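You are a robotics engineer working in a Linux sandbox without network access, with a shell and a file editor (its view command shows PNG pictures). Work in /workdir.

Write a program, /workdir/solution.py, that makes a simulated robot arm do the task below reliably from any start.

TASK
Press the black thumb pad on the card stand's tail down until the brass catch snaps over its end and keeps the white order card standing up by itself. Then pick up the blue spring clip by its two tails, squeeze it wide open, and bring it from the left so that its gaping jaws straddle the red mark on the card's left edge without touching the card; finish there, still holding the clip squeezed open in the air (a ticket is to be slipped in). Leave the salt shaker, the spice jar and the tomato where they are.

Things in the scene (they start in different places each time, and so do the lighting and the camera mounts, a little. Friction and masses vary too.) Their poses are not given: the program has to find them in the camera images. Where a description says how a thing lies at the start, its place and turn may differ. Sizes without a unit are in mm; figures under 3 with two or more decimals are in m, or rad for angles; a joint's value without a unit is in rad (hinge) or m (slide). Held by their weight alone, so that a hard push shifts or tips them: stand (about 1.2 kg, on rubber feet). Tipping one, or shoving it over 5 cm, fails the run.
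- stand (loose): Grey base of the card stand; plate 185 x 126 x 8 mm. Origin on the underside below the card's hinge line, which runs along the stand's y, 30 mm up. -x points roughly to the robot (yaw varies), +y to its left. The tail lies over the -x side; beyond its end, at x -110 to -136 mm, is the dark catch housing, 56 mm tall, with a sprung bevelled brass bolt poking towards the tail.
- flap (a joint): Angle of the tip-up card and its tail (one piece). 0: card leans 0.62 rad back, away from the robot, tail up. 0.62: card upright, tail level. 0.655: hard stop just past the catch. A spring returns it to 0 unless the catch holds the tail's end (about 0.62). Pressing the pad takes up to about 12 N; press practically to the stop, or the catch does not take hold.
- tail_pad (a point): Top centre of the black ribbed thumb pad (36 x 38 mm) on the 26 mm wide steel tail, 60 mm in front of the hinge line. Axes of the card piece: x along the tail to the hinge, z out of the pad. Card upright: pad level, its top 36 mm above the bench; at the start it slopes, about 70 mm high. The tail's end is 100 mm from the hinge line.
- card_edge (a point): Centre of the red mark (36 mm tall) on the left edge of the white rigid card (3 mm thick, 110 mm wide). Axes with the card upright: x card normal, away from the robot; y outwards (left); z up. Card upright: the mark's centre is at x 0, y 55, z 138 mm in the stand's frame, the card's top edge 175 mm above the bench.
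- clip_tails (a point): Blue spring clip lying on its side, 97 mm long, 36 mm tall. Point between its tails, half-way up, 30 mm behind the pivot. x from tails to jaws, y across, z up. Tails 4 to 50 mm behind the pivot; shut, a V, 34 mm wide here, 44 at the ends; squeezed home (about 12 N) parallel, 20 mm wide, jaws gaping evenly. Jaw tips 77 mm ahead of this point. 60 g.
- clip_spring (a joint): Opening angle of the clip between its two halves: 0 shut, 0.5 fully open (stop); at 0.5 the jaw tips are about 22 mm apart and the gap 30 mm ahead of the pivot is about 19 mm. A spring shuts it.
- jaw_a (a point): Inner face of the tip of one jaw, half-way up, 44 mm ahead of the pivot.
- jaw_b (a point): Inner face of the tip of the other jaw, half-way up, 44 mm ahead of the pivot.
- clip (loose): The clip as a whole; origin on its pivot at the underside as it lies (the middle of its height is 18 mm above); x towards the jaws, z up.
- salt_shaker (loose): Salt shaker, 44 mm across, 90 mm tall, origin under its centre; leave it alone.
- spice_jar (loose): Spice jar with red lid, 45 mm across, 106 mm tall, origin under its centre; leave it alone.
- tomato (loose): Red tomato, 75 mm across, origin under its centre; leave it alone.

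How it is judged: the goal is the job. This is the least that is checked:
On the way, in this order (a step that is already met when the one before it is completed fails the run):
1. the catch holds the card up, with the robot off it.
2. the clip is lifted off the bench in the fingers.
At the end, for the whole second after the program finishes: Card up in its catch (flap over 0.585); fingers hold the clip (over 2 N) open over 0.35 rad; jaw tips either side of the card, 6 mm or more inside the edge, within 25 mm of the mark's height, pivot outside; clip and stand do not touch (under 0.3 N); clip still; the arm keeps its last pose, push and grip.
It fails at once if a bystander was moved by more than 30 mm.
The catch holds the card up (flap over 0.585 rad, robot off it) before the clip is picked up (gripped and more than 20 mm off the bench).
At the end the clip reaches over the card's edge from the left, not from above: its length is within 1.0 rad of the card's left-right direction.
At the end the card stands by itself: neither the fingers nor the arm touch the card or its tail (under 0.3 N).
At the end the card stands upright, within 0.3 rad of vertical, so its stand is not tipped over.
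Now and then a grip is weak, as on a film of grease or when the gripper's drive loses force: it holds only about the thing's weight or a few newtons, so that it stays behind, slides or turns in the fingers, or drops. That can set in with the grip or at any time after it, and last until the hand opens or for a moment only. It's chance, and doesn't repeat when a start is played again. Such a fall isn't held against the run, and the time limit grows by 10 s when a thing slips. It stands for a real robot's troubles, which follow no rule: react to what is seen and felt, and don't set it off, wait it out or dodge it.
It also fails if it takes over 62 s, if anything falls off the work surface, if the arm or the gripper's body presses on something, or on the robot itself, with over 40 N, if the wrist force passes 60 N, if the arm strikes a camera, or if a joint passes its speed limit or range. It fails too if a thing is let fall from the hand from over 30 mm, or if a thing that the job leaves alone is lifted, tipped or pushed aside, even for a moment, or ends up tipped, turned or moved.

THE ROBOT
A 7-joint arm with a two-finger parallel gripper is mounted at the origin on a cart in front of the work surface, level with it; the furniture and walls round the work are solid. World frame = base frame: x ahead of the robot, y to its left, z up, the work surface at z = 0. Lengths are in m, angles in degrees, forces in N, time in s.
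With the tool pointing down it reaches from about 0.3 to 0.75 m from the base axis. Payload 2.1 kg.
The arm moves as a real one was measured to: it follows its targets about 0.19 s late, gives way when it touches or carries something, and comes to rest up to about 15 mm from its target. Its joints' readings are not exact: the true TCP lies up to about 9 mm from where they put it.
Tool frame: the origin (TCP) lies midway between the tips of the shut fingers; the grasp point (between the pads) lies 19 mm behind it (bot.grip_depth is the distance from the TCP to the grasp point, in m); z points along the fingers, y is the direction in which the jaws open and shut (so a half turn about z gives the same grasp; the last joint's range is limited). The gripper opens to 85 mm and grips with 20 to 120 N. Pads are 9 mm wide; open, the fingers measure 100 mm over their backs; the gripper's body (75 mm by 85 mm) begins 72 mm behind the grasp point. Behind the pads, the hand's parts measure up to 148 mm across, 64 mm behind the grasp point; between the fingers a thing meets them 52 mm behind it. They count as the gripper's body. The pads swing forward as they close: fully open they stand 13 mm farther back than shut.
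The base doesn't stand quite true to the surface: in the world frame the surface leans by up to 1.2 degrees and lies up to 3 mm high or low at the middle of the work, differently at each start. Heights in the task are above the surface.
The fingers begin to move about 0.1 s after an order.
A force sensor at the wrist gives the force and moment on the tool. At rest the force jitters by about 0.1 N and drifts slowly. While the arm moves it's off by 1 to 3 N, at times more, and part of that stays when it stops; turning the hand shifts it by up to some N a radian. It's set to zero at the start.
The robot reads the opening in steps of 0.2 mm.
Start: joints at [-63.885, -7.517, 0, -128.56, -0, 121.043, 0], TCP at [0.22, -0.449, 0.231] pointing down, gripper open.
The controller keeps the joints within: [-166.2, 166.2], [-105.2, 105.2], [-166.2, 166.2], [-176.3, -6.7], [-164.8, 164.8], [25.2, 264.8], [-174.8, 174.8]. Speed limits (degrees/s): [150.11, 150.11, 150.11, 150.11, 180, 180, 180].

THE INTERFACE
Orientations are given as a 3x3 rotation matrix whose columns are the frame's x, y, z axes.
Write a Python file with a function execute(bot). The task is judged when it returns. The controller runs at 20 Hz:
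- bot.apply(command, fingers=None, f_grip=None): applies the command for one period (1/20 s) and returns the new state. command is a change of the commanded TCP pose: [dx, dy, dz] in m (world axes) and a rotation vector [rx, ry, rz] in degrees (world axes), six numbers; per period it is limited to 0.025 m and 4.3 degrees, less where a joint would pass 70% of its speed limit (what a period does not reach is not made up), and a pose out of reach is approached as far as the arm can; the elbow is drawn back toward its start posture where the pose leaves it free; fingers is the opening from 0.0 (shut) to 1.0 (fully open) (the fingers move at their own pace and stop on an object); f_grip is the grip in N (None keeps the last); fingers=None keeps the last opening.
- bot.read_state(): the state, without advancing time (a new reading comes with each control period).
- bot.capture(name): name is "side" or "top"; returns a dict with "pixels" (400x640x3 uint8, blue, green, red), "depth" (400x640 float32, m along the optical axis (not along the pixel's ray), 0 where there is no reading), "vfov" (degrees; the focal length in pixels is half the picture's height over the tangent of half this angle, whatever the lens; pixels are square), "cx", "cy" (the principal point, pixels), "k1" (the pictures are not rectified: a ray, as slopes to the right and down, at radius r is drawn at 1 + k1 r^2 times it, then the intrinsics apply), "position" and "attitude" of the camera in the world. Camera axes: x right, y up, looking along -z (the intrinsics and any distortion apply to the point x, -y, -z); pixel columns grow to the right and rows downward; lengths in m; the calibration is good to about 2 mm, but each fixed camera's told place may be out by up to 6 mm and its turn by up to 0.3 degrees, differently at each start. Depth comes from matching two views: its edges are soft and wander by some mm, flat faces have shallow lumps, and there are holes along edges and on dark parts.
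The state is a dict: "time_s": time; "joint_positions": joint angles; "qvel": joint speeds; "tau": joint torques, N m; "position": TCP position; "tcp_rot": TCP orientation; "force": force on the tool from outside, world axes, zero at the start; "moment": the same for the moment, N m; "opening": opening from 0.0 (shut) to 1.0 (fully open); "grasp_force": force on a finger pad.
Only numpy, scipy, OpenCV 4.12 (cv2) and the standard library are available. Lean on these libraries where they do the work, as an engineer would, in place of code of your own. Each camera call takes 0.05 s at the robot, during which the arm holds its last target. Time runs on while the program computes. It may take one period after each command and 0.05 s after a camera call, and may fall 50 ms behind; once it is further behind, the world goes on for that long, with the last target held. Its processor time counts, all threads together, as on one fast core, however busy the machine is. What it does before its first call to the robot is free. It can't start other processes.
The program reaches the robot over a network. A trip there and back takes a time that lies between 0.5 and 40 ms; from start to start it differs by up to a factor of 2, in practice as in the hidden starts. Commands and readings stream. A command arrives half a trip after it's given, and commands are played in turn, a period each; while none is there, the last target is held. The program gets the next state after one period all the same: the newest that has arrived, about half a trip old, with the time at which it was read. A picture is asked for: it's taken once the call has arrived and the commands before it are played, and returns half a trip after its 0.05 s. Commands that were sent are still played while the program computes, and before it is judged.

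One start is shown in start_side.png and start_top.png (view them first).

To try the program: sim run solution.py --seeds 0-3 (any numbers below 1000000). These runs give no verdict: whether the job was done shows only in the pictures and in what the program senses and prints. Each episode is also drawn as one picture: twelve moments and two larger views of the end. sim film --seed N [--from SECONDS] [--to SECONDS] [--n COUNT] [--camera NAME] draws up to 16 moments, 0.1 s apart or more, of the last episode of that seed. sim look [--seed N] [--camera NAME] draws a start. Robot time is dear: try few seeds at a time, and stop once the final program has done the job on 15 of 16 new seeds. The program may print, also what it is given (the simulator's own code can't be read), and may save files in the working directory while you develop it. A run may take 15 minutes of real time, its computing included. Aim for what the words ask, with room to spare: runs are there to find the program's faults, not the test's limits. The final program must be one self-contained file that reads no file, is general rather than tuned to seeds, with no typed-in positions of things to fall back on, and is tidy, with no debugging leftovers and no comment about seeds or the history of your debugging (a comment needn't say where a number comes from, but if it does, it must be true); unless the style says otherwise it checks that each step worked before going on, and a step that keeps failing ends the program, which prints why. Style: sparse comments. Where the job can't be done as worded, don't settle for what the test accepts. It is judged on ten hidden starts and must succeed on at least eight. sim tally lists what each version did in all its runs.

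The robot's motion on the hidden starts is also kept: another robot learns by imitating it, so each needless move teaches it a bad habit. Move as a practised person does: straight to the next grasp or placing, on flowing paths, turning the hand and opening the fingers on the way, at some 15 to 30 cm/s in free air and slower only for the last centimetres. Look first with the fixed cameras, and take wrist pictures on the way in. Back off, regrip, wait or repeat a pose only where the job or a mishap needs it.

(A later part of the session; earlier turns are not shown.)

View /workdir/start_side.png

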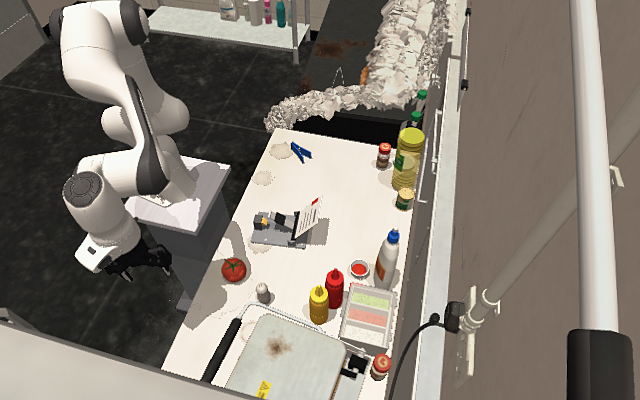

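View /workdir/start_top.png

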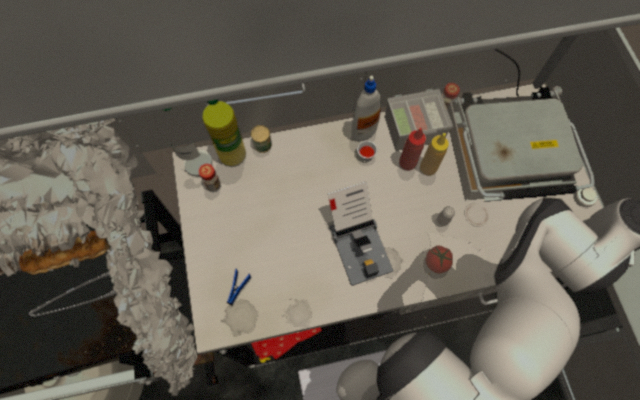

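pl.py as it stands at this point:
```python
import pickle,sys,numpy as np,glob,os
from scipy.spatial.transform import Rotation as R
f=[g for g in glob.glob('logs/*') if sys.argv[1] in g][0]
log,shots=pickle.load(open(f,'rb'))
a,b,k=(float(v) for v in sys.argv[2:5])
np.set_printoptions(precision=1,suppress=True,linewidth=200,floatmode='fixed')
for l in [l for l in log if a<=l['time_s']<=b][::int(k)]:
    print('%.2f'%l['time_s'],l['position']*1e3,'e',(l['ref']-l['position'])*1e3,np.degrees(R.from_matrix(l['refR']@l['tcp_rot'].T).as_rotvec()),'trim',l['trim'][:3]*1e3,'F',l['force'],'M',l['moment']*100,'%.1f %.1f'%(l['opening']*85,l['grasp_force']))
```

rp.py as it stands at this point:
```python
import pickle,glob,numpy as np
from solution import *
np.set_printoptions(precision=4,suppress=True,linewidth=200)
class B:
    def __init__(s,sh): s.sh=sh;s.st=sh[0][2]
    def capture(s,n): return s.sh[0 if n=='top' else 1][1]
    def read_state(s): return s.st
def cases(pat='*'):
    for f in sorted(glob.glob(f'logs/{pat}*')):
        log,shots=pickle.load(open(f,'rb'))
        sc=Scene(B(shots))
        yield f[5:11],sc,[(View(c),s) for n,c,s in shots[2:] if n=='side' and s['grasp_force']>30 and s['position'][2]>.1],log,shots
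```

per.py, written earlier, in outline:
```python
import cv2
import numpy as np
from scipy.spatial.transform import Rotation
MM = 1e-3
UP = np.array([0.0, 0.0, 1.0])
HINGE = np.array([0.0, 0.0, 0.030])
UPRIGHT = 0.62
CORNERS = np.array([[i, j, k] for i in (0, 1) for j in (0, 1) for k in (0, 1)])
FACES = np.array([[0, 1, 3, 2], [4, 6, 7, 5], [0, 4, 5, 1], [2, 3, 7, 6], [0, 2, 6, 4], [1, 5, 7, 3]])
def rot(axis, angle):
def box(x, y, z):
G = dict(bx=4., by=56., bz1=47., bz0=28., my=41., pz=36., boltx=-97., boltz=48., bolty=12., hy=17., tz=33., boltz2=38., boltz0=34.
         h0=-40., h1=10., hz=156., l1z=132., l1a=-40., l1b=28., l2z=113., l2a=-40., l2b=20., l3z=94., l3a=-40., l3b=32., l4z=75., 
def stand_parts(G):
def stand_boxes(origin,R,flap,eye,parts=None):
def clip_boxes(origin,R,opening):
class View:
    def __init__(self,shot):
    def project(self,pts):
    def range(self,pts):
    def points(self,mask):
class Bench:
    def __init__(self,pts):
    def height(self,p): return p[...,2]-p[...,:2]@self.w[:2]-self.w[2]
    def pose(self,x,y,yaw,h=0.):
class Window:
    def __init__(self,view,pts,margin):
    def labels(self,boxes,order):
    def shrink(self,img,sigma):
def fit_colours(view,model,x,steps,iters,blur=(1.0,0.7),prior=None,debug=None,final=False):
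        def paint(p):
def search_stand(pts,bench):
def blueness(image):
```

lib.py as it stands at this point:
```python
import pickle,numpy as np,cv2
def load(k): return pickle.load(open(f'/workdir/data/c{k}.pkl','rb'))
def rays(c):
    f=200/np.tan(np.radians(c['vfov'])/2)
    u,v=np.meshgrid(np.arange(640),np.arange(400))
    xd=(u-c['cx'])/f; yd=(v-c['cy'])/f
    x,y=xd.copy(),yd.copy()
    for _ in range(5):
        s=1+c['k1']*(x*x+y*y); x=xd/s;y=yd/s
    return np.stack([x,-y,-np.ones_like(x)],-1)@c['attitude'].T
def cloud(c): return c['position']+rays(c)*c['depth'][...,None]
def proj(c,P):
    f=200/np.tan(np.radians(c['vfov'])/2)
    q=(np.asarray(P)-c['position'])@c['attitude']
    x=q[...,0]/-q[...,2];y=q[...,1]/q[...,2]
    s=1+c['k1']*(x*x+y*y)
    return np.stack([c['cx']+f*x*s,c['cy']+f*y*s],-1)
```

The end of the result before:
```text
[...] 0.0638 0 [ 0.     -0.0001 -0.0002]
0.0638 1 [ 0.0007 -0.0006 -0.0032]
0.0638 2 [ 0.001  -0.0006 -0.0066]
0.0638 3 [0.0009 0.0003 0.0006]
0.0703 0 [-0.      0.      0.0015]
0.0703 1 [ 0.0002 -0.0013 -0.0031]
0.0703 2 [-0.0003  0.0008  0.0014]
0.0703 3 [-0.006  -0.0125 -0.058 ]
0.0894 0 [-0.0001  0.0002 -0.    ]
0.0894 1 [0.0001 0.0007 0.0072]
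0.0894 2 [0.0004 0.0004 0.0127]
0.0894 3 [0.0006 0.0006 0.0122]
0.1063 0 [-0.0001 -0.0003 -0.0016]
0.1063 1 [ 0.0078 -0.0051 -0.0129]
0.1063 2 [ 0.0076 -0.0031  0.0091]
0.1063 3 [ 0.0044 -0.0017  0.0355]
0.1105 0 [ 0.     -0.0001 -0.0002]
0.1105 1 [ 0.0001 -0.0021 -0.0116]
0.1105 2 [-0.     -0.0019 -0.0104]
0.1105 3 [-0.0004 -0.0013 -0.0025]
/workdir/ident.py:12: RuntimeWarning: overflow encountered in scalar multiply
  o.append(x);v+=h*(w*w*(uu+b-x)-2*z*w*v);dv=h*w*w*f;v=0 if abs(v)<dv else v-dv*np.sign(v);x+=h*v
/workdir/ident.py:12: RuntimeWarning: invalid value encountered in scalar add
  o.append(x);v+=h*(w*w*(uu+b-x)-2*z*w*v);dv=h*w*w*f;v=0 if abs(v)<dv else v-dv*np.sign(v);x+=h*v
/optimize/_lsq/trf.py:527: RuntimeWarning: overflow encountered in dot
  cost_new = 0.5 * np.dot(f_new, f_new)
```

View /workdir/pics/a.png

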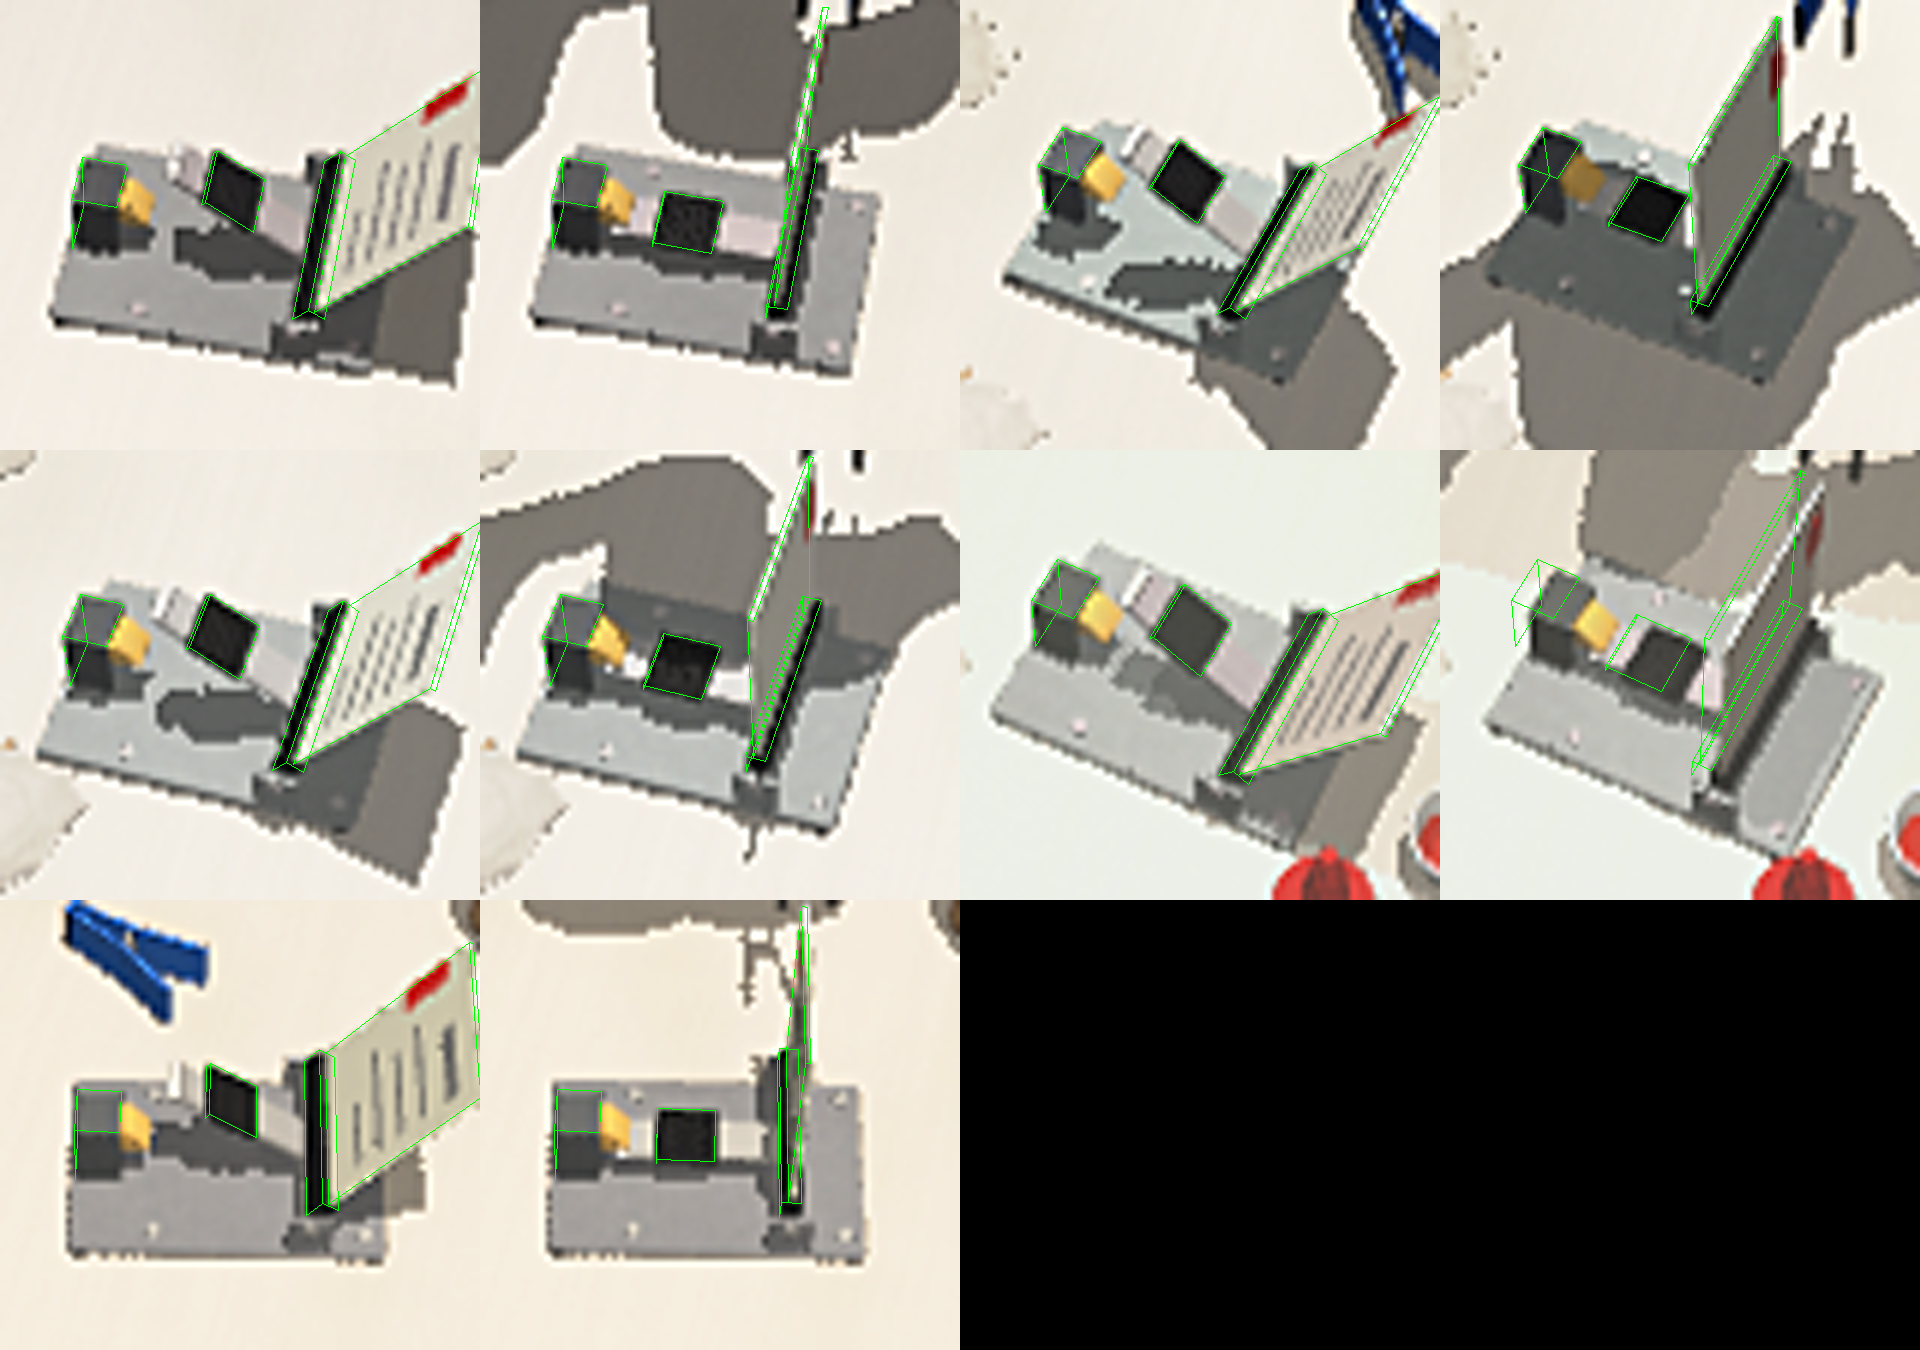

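```bash
cd /workdir; python3 pl.py 0.0638 3 5.2 1 | cut -c1-150; cat > cc.py <<'E'
from rp import *; import per, solution as S; from lib import load
G=dict(ti=5.5,to=10.,end=50.,ji0=5.5,jo0=10.,ji=10.2,jo=14.7,bx=38.,bi=11.,bo=15.,tip=47.,px=4.,pz=17.)
def setG(G):
    g=type('g',(),G)
    jaw=box((0,g.bx),(g.ji0,g.jo0),(-18,18));jaw[[4,5],1]=g.ji*MM;jaw[[6,7],1]=g.jo*MM
    S.CLIP_HALF=np.array([box((-g.end,0),(g.ti,g.to),(-18,18)),jaw,box((g.bx,g.tip),(g.bi,g.bo),(-18,18))]);S.CLIP_PIN=box((-g.px,g.px),(-5.5,5.5),(-g.pz,g.pz))
setG(G)
items=[]
class B2:
    def __init__(s,k): s.d=load(k)
    def capture(s,n): return s.d[n]
    def read_state(s): return s.d['s']
for k in range(12):
    sc=Scene(B2(k))
    for n in('top','side'):
        v=View(sc.bot.d[n]);b=sc.benches[n];x,q=search_clip(v,b)
        items.append([v,(lambda p,v=v,b=b:clip_shape(*b.pose(*p,.018),0,v.eye)),x,False])
for key,sc,held,log,shots in cases():
    b=sc.benches['side']
    for v,s in held[:(1 if key in('0.0703','0.1063','0.1105','0.0638') else 2)]:
        o,F=b.pose(*sc.stands['side']);hand=s['tcp_rot'];card=FLAP_PARTS[3]@F.T+o
        pin=s['position']-hand[:,2]*.009; pin[2]=b.pose(pin[0],pin[1],0,.138+.01*(key=='0.0894')*0)[0][2]
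        def shape(p,v=v,hand=hand,card=card,pin=pin):
            A=hand@DOWN.T@rot_z(np.pi+p[2]);return held_clip_shape(pin+[p[0],p[1],0]-A@PINCH,A,hand,card,v.eye)
        x=match_clip(v,b.blueness(v),shape,np.arange(-.3,.31,.075),np.eye(3)[:,:2],9);print(key,np.array(x),end=' ')
        x,q=fit_clip(v,b.blueness(v),shape,x,[MM,MM,.02],[1.5,1.2,1,1]);print(x,q,end=' ')
        x=fit_colours(v,shape,x,[MM,MM,.02],[.8,.7,.7]);print(x)
        items.append([v,shape,x,True])
keys=[k for k in G if k not in('to','end','tip')]
for it in range(8):
    HH=np.eye(len(keys))*2e3;gg=np.zeros(len(keys));rs=[]
    for I in items:
        v,shape,x,h=I;setG(G)
        I[2],r=per.fit_colours(v,shape,x,[MM,MM,.02],[.7,.7]);rs.append(r)
        def sh(p): setG({**G,**dict(zip(keys,p[3:]))});return shape(p[:3])
        H,g=per.fit_colours(v,sh,[*I[2],*[G[q] for q in keys]],[MM,MM,.02]+[1]*len(keys),[.7],final=True)
        K=H[3:,:3]@np.linalg.inv(H[:3,:3]);w=4 if h else 1;HH+=w*(H[3:,3:]-K@H[:3,3:]);gg+=w*(g[3:]-K@g[:3])
    for q,e in zip(keys,np.clip(1.3*np.linalg.solve(HH,gg),-1.5,1.5)):G[q]=round(float(G[q]+e),2)
    print(np.mean(rs[:24:2]),np.mean(rs[1:24:2]),np.mean(rs[24:]),G)
setG(G);dbg=[]
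for v,shape,x,h in items[24:]+items[:6]: print(per.fit_colours(v,shape,x,[MM,MM,.02],[.7],debug=dbg))
def pad(a):
    o=np.zeros((70,45,3),np.uint8);a=a[:70,:45];o[:a.shape[0],:a.shape[1]]=np.clip(a,0,255);return cv2.resize(o,None,fx=7,fy=7,interpolation=cv2.INTER_CUBIC)
t=[np.hstack([pad(a),pad(b)]) for a,b in dbg[:12]]
cv2.imwrite('pics/a.png',np.vstack([np.hstack(t[i*3:i*3+3]) for i in range(4)]))
E
OMP_NUM_THREADS=1 OPENBLAS_NUM_THREADS=1 python3 cc.py
```

View /workdir/pics/a.png

```text
3.00 [564.2  -3.5 135.2] e [ 13.4   5.0 -27.3] [ 0.4  0.2 -1.0] trim [ 6.7  6.2 -2.7] F [-1.6  0.9 -0.7] M [ 6.6 46.2  2.6] 0.0 0.0
3.05 [568.3   1.1 126.3] e [ 10.5   1.3 -24.2] [ 0.3  0.1 -1.0] trim [ 7.2  6.0 -3.2] F [-1.6  0.1 -0.5] M [10.4 44.1  4.3] 0.0 0.0
3.10 [571.7   4.5 117.6] e [  8.0  -1.6 -20.1] [ 0.2 -0.0 -1.0] trim [ 7.7  5.7 -3.7] F [-3.2  0.9 -1.1] M [ 6.2 45.7  1.0] 0.0 0.0
3.15 [574.3   6.6 109.2] e [  5.9  -3.4 -15.6] [ 0.0 -0.1 -0.9] trim [ 8.2  5.2 -4.0] F [-2.0  1.5 -0.9] M [ 6.2 48.0  1.7] 0.0 0.0
3.20 [576.3   7.4 101.6] e [  4.2  -4.2 -11.4] [-0.1 -0.2 -0.8] trim [ 8.6  4.5 -4.2] F [-1.6  0.5 -1.2] M [ 3.5 48.9  1.2] 0.0 0.0
3.25 [577.9   7.2  95.0] e [ 2.7 -3.9 -8.3] [-0.2 -0.3 -0.7] trim [ 8.9  3.8 -4.2] F [-0.9  0.2 -1.5] M [ 5.1 48.6  1.5] 0.0 0.0
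3.30 [579.1   6.3  89.5] e [ 1.5 -3.0 -6.3] [-0.2 -0.3 -0.7] trim [ 9.2  3.2 -4.2] F [-1.0  0.2 -1.1] M [ 2.0 49.2  1.0] 0.0 0.0
3.35 [580.0   5.1  85.1] e [ 0.7 -1.9 -5.4] [-0.2 -0.4 -0.7] trim [ 9.4  2.7 -4.2] F [-1.6 -0.2 -1.2] M [-0.8 50.5  1.0] 0.0 0.0
3.40 [580.8   3.9  81.6] e [-0.1 -0.7 -5.4] [-0.3 -0.4 -0.6] trim [ 9.4  2.4 -4.2] F [-1.7 -0.1 -0.9] M [-2.4 49.7 -1.0] 0.0 0.0
3.45 [581.4   2.9  78.6] e [-0.6  0.3 -5.9] [-0.2 -0.4 -0.6] trim [ 9.4  2.3 -4.2] F [-2.1  0.1 -0.5] M [-3.4 49.4 -3.4] 0.0 0.0
3.50 [582.1   2.4  76.2] e [-1.2  0.8 -7.0] [-0.2 -0.3 -0.6] trim [ 9.3  2.4 -4.2] F [-2.5  0.1  2.5] M [ 7.6 42.1  2.7] -0.0 1.1
3.55 [582.9   2.4  74.6] e [-3.7  0.8 -8.9] [-0.2 -0.1 -0.7] trim [ 9.1  2.5 -4.2] F [-2.5  0.6  3.3] M [-1.4 41.4 -0.3] -0.0 1.2
3.60 [583.6   2.6  73.2] e [ -5.4   0.6 -11.0] [-0.1  0.1 -0.7] trim [ 8.8  2.6 -4.2] F [-2.8 -0.1  3.4] M [-11.9  43.0  -4.7] -0.0 1.2
3.65 [584.0   2.8  71.7] e [ -6.9   0.3 -13.0] [-0.1  0.2 -0.6] trim [ 8.4  2.7 -4.2] F [-2.1 -0.6  3.6] M [-14.4  43.1  -4.4] -0.0 1.3
3.70 [584.3   3.1  69.9] e [ -8.2  -0.1 -14.8] [-0.0  0.3 -0.6] trim [ 7.9  2.8 -4.2] F [-2.3 -0.2  3.7] M [-12.4  44.6  -2.9] -0.0 1.4
3.75 [584.4   3.3  67.8] e [ -9.3  -0.3 -16.2] [-0.0  0.3 -0.6] trim [ 7.2  2.8 -4.2] F [-2.8  0.1  4.3] M [-11.5  45.2  -2.3] -0.0 1.5
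3.80 [584.1   3.5  65.2] e [-10.2  -0.5 -17.2] [-0.0  0.4 -0.6] trim [ 6.3  2.8 -4.2] F [-2.3  0.5  4.4] M [-10.2  50.4  -3.0] -0.0 1.7
3.85 [583.0   3.5  62.2] e [-10.4  -0.6 -17.7] [ 0.0  0.4 -0.6] trim [ 5.2  2.7 -4.2] F [-3.5 -0.4  5.0] M [-6.9 63.1 -0.3] -0.0 1.9
3.90 [581.2   3.4  58.7] e [ -9.9  -0.6 -17.7] [ 0.0  0.3 -0.6] trim [ 4.3  2.7 -4.2] F [-2.2  0.2  4.4] M [-2.4 39.1 -3.6] -0.0 1.9
3.95 [579.5   3.4  55.3] e [ -9.6  -0.6 -17.9] [ 0.0  0.4 -0.6] trim [ 3.4  2.6 -4.2] F [-0.9  0.0  3.8] M [-5.0  8.4 -0.7] -0.0 1.9
4.00 [578.2   3.4  52.0] e [ -9.4  -0.6 -18.1] [-0.0  0.6 -0.6] trim [ 2.6  2.5 -4.2] F [-0.5 -0.4  4.1] M [ 2.4 -7.7  0.6] -0.0 2.0
4.05 [577.2   3.4  48.8] e [ -9.2  -0.6 -18.3] [-0.0  0.8 -0.6] trim [ 1.8  2.5 -4.2] F [-0.4 -0.1  4.0] M [  0.0 -23.4  -1.4] -0.0 2.1
4.10 [576.8   3.3  46.1] e [ -9.5  -0.6 -19.2] [-0.0  1.0 -0.6] trim [ 0.9  2.4 -4.2] F [-6.8  0.2 15.6] M [10.2 61.6  3.5] -0.0 7.8
4.15 [576.4   3.3  45.3] e [ -9.5  -0.6 -20.3] [-0.0  1.3 -0.6] trim [-0.2  2.3 -4.2] F [-4.9  0.3 14.2] M [14.6 12.5  4.3] -0.0 7.2
4.20 [576.4   3.3  45.2] e [ -9.6  -0.7 -22.4] [ 0.0  1.7 -0.6] trim [-1.4  2.2 -4.2] F [-5.0  0.3 16.2] M [12.2 13.1  3.5] -0.0 8.0
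4.25 [576.3   3.4  45.1] e [ -9.5  -0.7 -24.4] [ 0.0  2.0 -0.6] trim [-2.9  2.1 -4.2] F [-5.9  0.3 17.6] M [9.0 2.6 3.9] -0.0 8.7
4.30 [576.2   3.4  45.1] e [ -9.4  -0.7 -26.3] [ 0.1  2.3 -0.6] trim [-4.5  2.0 -4.2] F [-5.3  0.4 18.4] M [ 14.6 -14.1   5.5] -0.0 8.9
4.35 [576.2   3.4  45.1] e [ -9.3  -0.7 -28.3] [ 0.1  2.6 -0.7] trim [-6.1  1.9 -4.2] F [-5.3  0.2 18.4] M [ 13.0 -30.9   2.9] -0.0 9.2
4.40 [576.1   3.4  45.1] e [ -9.2  -0.7 -30.3] [ 0.1  2.9 -0.7] trim [-7.8  1.8 -4.2] F [-4.2  0.5 19.0] M [ 18.0 -57.2   4.9] -0.0 9.3
4.45 [576.0   3.4  45.1] e [ -9.0  -0.7 -32.3] [ 0.1  3.2 -0.7] trim [-9.5  1.6 -4.2] F [-3.6  0.6 18.7] M [ 22.0 -83.6   6.8] -0.0 9.2
4.50 [575.9   3.4  45.1] e [ -8.9  -0.7 -34.3] [ 0.1  3.5 -0.7] trim [-11.1   1.5  -4.2] F [-2.4  0.8 17.8] M [  21.9 -114.3    5.4] -0.0 8.9
4.55 [575.8   3.4  45.1] e [ -8.8  -0.7 -36.3] [ 0.1  3.8 -0.7] trim [-12.8   1.4  -4.2] F [-1.0  1.1 17.1] M [  24.2 -142.1    5.5] -0.0 8.6
4.60 [575.8   3.4  45.1] e [ -8.7  -0.7 -38.3] [ 0.1  4.0 -0.7] trim [-14.4   1.3  -4.2] F [-1.0  0.8 18.3] M [  24.7 -153.5    6.0] -0.0 9.2
4.65 [575.7   3.4  45.0] e [ -8.6  -0.7 -40.2] [ 0.1  4.3 -0.7] trim [-15.9   1.1  -4.2] F [-1.1  1.0 19.4] M [  29.7 -162.8    6.8] -0.0 9.7
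4.70 [575.7   3.4  45.0] e [ -8.5  -0.7 -42.2] [ 0.2  4.6 -0.8] trim [-17.5   1.0  -4.2] F [-0.6  1.2 19.7] M [  30.2 -175.1    7.8] -0.0 9.5
4.75 [575.6   3.4  44.8] e [ -8.4  -0.7 -44.0] [ 0.2  4.8 -0.8] trim [-19.1   0.9  -4.2] F [-0.3  1.0 20.0] M [  30.4 -193.8    8.3] -0.0 10.1
4.80 [575.5   3.4  44.5] e [ -8.3  -0.7 -45.7] [ 0.2  5.0 -0.8] trim [-20.6   0.8  -4.2] F [-0.7  1.0 20.5] M [  31.5 -204.9    8.8] -0.0 10.7
4.85 [575.4   3.4  44.2] e [ -8.2  -0.7 -47.4] [ 0.2  5.3 -0.8] trim [-22.1   0.6  -4.2] F [-0.7  1.5 21.1] M [  33.9 -215.0    8.9] -0.0 11.0
4.90 [575.3   3.4  43.9] e [ -8.1  -0.7 -49.1] [ 0.2  5.5 -0.8] trim [-23.6   0.5  -4.2] F [-1.2  1.3 23.0] M [  34.6 -225.5    6.5] -0.0 11.8
4.95 [575.2   3.4  43.6] e [ -8.0  -0.7 -50.8] [ 0.2  5.8 -0.8] trim [-25.0   0.4  -4.2] F [-0.8  1.3 22.8] M [  36.4 -240.5    7.2] -0.0 11.6
5.00 [575.0   3.4  43.3] e [ -7.9  -0.7 -52.5] [ 0.1  6.0 -0.8] trim [-25.0   0.2  -4.2] F [-0.5  1.1 23.9] M [  37.7 -255.6    9.1] -0.0 12.4
5.05 [575.0   3.4  43.1] e [ -7.8  -0.7 -54.3] [ 0.1  6.2 -0.8] trim [-25.0   0.1  -4.2] F [-0.9  0.9 25.3] M [  36.7 -253.0   11.3] -0.0 12.9
5.10 [574.9   3.4  42.7] e [ -7.7  -0.7 -56.0] [ 0.1  6.4 -0.8] trim [-25.0  -0.0  -4.2] F [-1.1  0.8 25.7] M [  39.0 -257.9   10.7] -0.0 13.0
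5.15 [574.9   3.4  42.4] e [ -7.7  -0.7 -57.6] [ 0.1  6.6 -0.8] trim [-25.0  -0.1  -4.2] F [-2.2  1.2 27.8] M [  40.9 -250.9   11.1] -0.0 14.1
5.20 [574.8   3.4  42.1] e [ -7.7  -0.7 -57.3] [ 0.1  6.7 -0.8] trim [-25.0  -0.3  -4.2] F [-2.7  1.1 27.3] M [  39.7 -232.4   11.8] -0.0 13.4
0.0638 [-0.0024 -0.0053  0.    ] [-0.0009 -0.006  -0.0107] 0.8471338925133557 [-0.0012 -0.0069 -0.0045]
0.0703 [ 0.   -0.    0.15] [-0.0005  0.0013  0.1885] 0.8981010643542746 [-0.0008  0.0023  0.1944]
0.0894 [-0.0092  0.0114  0.15  ] [-0.0083  0.0101  0.1148] 0.8669224470742694 [-0.0079  0.0115  0.123 ]
0.0894 [-0.0081  0.0068  0.15  ] [-0.0069  0.0083  0.1084] 0.9244636819276665 [-0.0067  0.009   0.1122]
0.1063 [-0.0079  0.0062  0.075 ] [-0.0067  0.0046  0.0844] 0.8933035539402056 [-0.007   0.0061  0.0969]
0.1105 [-0.0052  0.0085  0.15  ] [-0.0042  0.0082  0.1007] 0.9009155150476154 [-0.0055  0.0097  0.1103]
Traceback (most recent call last):
  File "/workdir/cc.py", line 34, in <module>
    I[2],r=per.fit_colours(v,shape,x,[MM,MM,.02],[.7,.7]);rs.append(r)
           ~~~~~~~~~~~~~~~^^^^^^^^^^^^^^^^^^^^^^^^^^^^^^^
  File "/workdir/per.py", line 111, in fit_colours
    blocked=(d>0)&(d<view.range(boxes).min()-.04)
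                     ^^^^^^^^^^
AttributeError: 'View' object has no attribute 'range'
```

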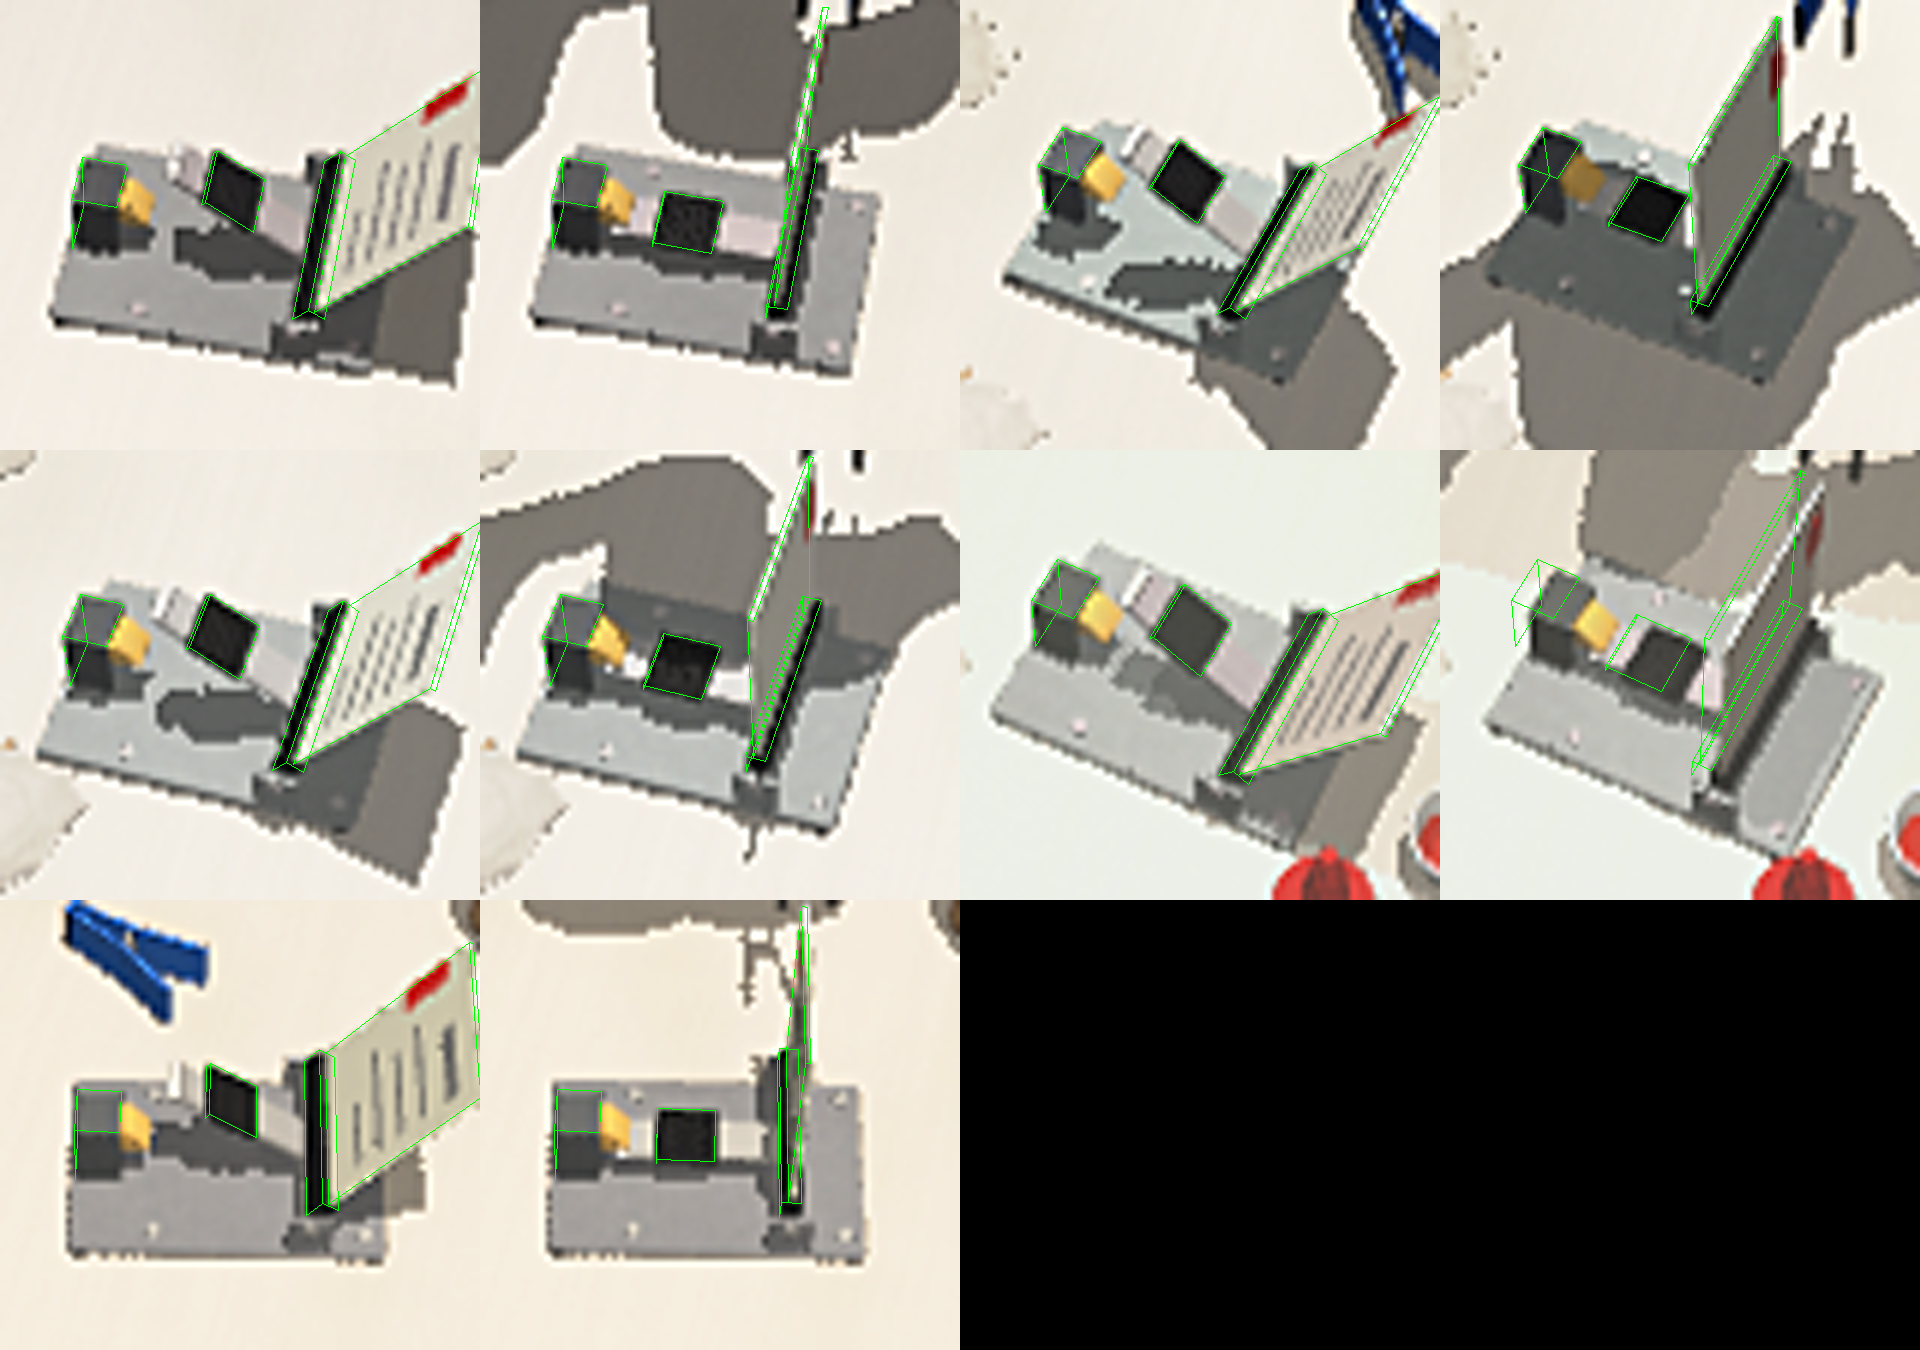

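```bash
cd /workdir; sed -i 's/^setG(G)$/setG(G); View.range=View.distance/' cc.py; OMP_NUM_THREADS=1 OPENBLAS_NUM_THREADS=1 python3 cc.py | tail -20
```

View /workdir/pics/a.png

```text
9.602075069189032 15.458490792282026 28.45921627924615 {'ti': 5.63, 'to': 10.0, 'end': 50.0, 'ji0': 5.5, 'jo0': 9.68, 'ji': 10.43, 'jo': 14.87, 'bx': 38.85, 'bi': 10.94, 'bo': 15.2, 'tip': 47.0, 'px': 3.64, 'pz': 16.6}
8.972871642025908 14.510753563952989 27.959052272750707 {'ti': 5.79, 'to': 10.0, 'end': 50.0, 'ji0': 5.48, 'jo0': 9.48, 'ji': 10.53, 'jo': 14.99, 'bx': 39.54, 'bi': 10.87, 'bo': 15.53, 'tip': 47.0, 'px': 3.35, 'pz': 16.36}
8.41558580432414 14.052593226790343 27.926585457073923 {'ti': 5.89, 'to': 10.0, 'end': 50.0, 'ji0': 5.48, 'jo0': 9.41, 'ji': 10.59, 'jo': 15.04, 'bx': 40.08, 'bi': 10.88, 'bo': 15.76, 'tip': 47.0, 'px': 3.08, 'pz': 15.97}
8.171574295259115 13.861765638854896 27.790150953908242 {'ti': 5.93, 'to': 10.0, 'end': 50.0, 'ji0': 5.56, 'jo0': 9.33, 'ji': 10.68, 'jo': 15.13, 'bx': 40.69, 'bi': 10.91, 'bo': 15.91, 'tip': 47.0, 'px': 3.12, 'pz': 15.44}
8.072879737854587 13.742329084287169 27.570664227460327 {'ti': 5.98, 'to': 10.0, 'end': 50.0, 'ji0': 5.63, 'jo0': 9.35, 'ji': 10.83, 'jo': 15.14, 'bx': 41.16, 'bi': 10.95, 'bo': 16.03, 'tip': 47.0, 'px': 3.27, 'pz': 14.81}
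7.955889288735071 13.50851563085296 27.33112063546945 {'ti': 5.98, 'to': 10.0, 'end': 50.0, 'ji0': 5.7, 'jo0': 9.28, 'ji': 10.9, 'jo': 15.15, 'bx': 41.18, 'bi': 11.02, 'bo': 16.19, 'tip': 47.0, 'px': 3.49, 'pz': 14.28}
7.888511223616619 13.560855743191157 26.96052571895358 {'ti': 6.0, 'to': 10.0, 'end': 50.0, 'ji0': 5.74, 'jo0': 9.31, 'ji': 10.97, 'jo': 15.09, 'bx': 41.23, 'bi': 11.04, 'bo': 16.33, 'tip': 47.0, 'px': 3.73, 'pz': 13.75}
7.894758084732203 13.459469136797503 26.993573686119134 {'ti': 6.01, 'to': 10.0, 'end': 50.0, 'ji0': 5.79, 'jo0': 9.32, 'ji': 11.06, 'jo': 15.07, 'bx': 41.35, 'bi': 11.04, 'bo': 16.44, 'tip': 47.0, 'px': 3.87, 'pz': 13.53}
(array([-0.0014, -0.0094,  0.0021]), 28.540827485324343)
(array([-0.0022,  0.0049,  0.2086]), 27.177048471017695)
(array([-0.0069,  0.0178,  0.1045]), 26.440522830004536)
(array([-0.0066,  0.0151,  0.1144]), 26.877597770557614)
(array([-0.0089,  0.0128,  0.1288]), 28.047569540361117)
(array([-0.0064,  0.0128,  0.0955]), 24.2674279307946)
(array([0.4922, 0.335 , 3.1794]), 12.47189147578127)
(array([0.4869, 0.3459, 3.2134]), 25.927217793645244)
(array([0.4964, 0.2129, 2.7628]), 8.011755225055767)
(array([0.5038, 0.2064, 2.7642]), 11.821909438128252)
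(array([0.463 , 0.3211, 2.6284]), 7.092427447577558)
(array([0.4666, 0.3244, 2.6001]), 14.717687556661808)
```

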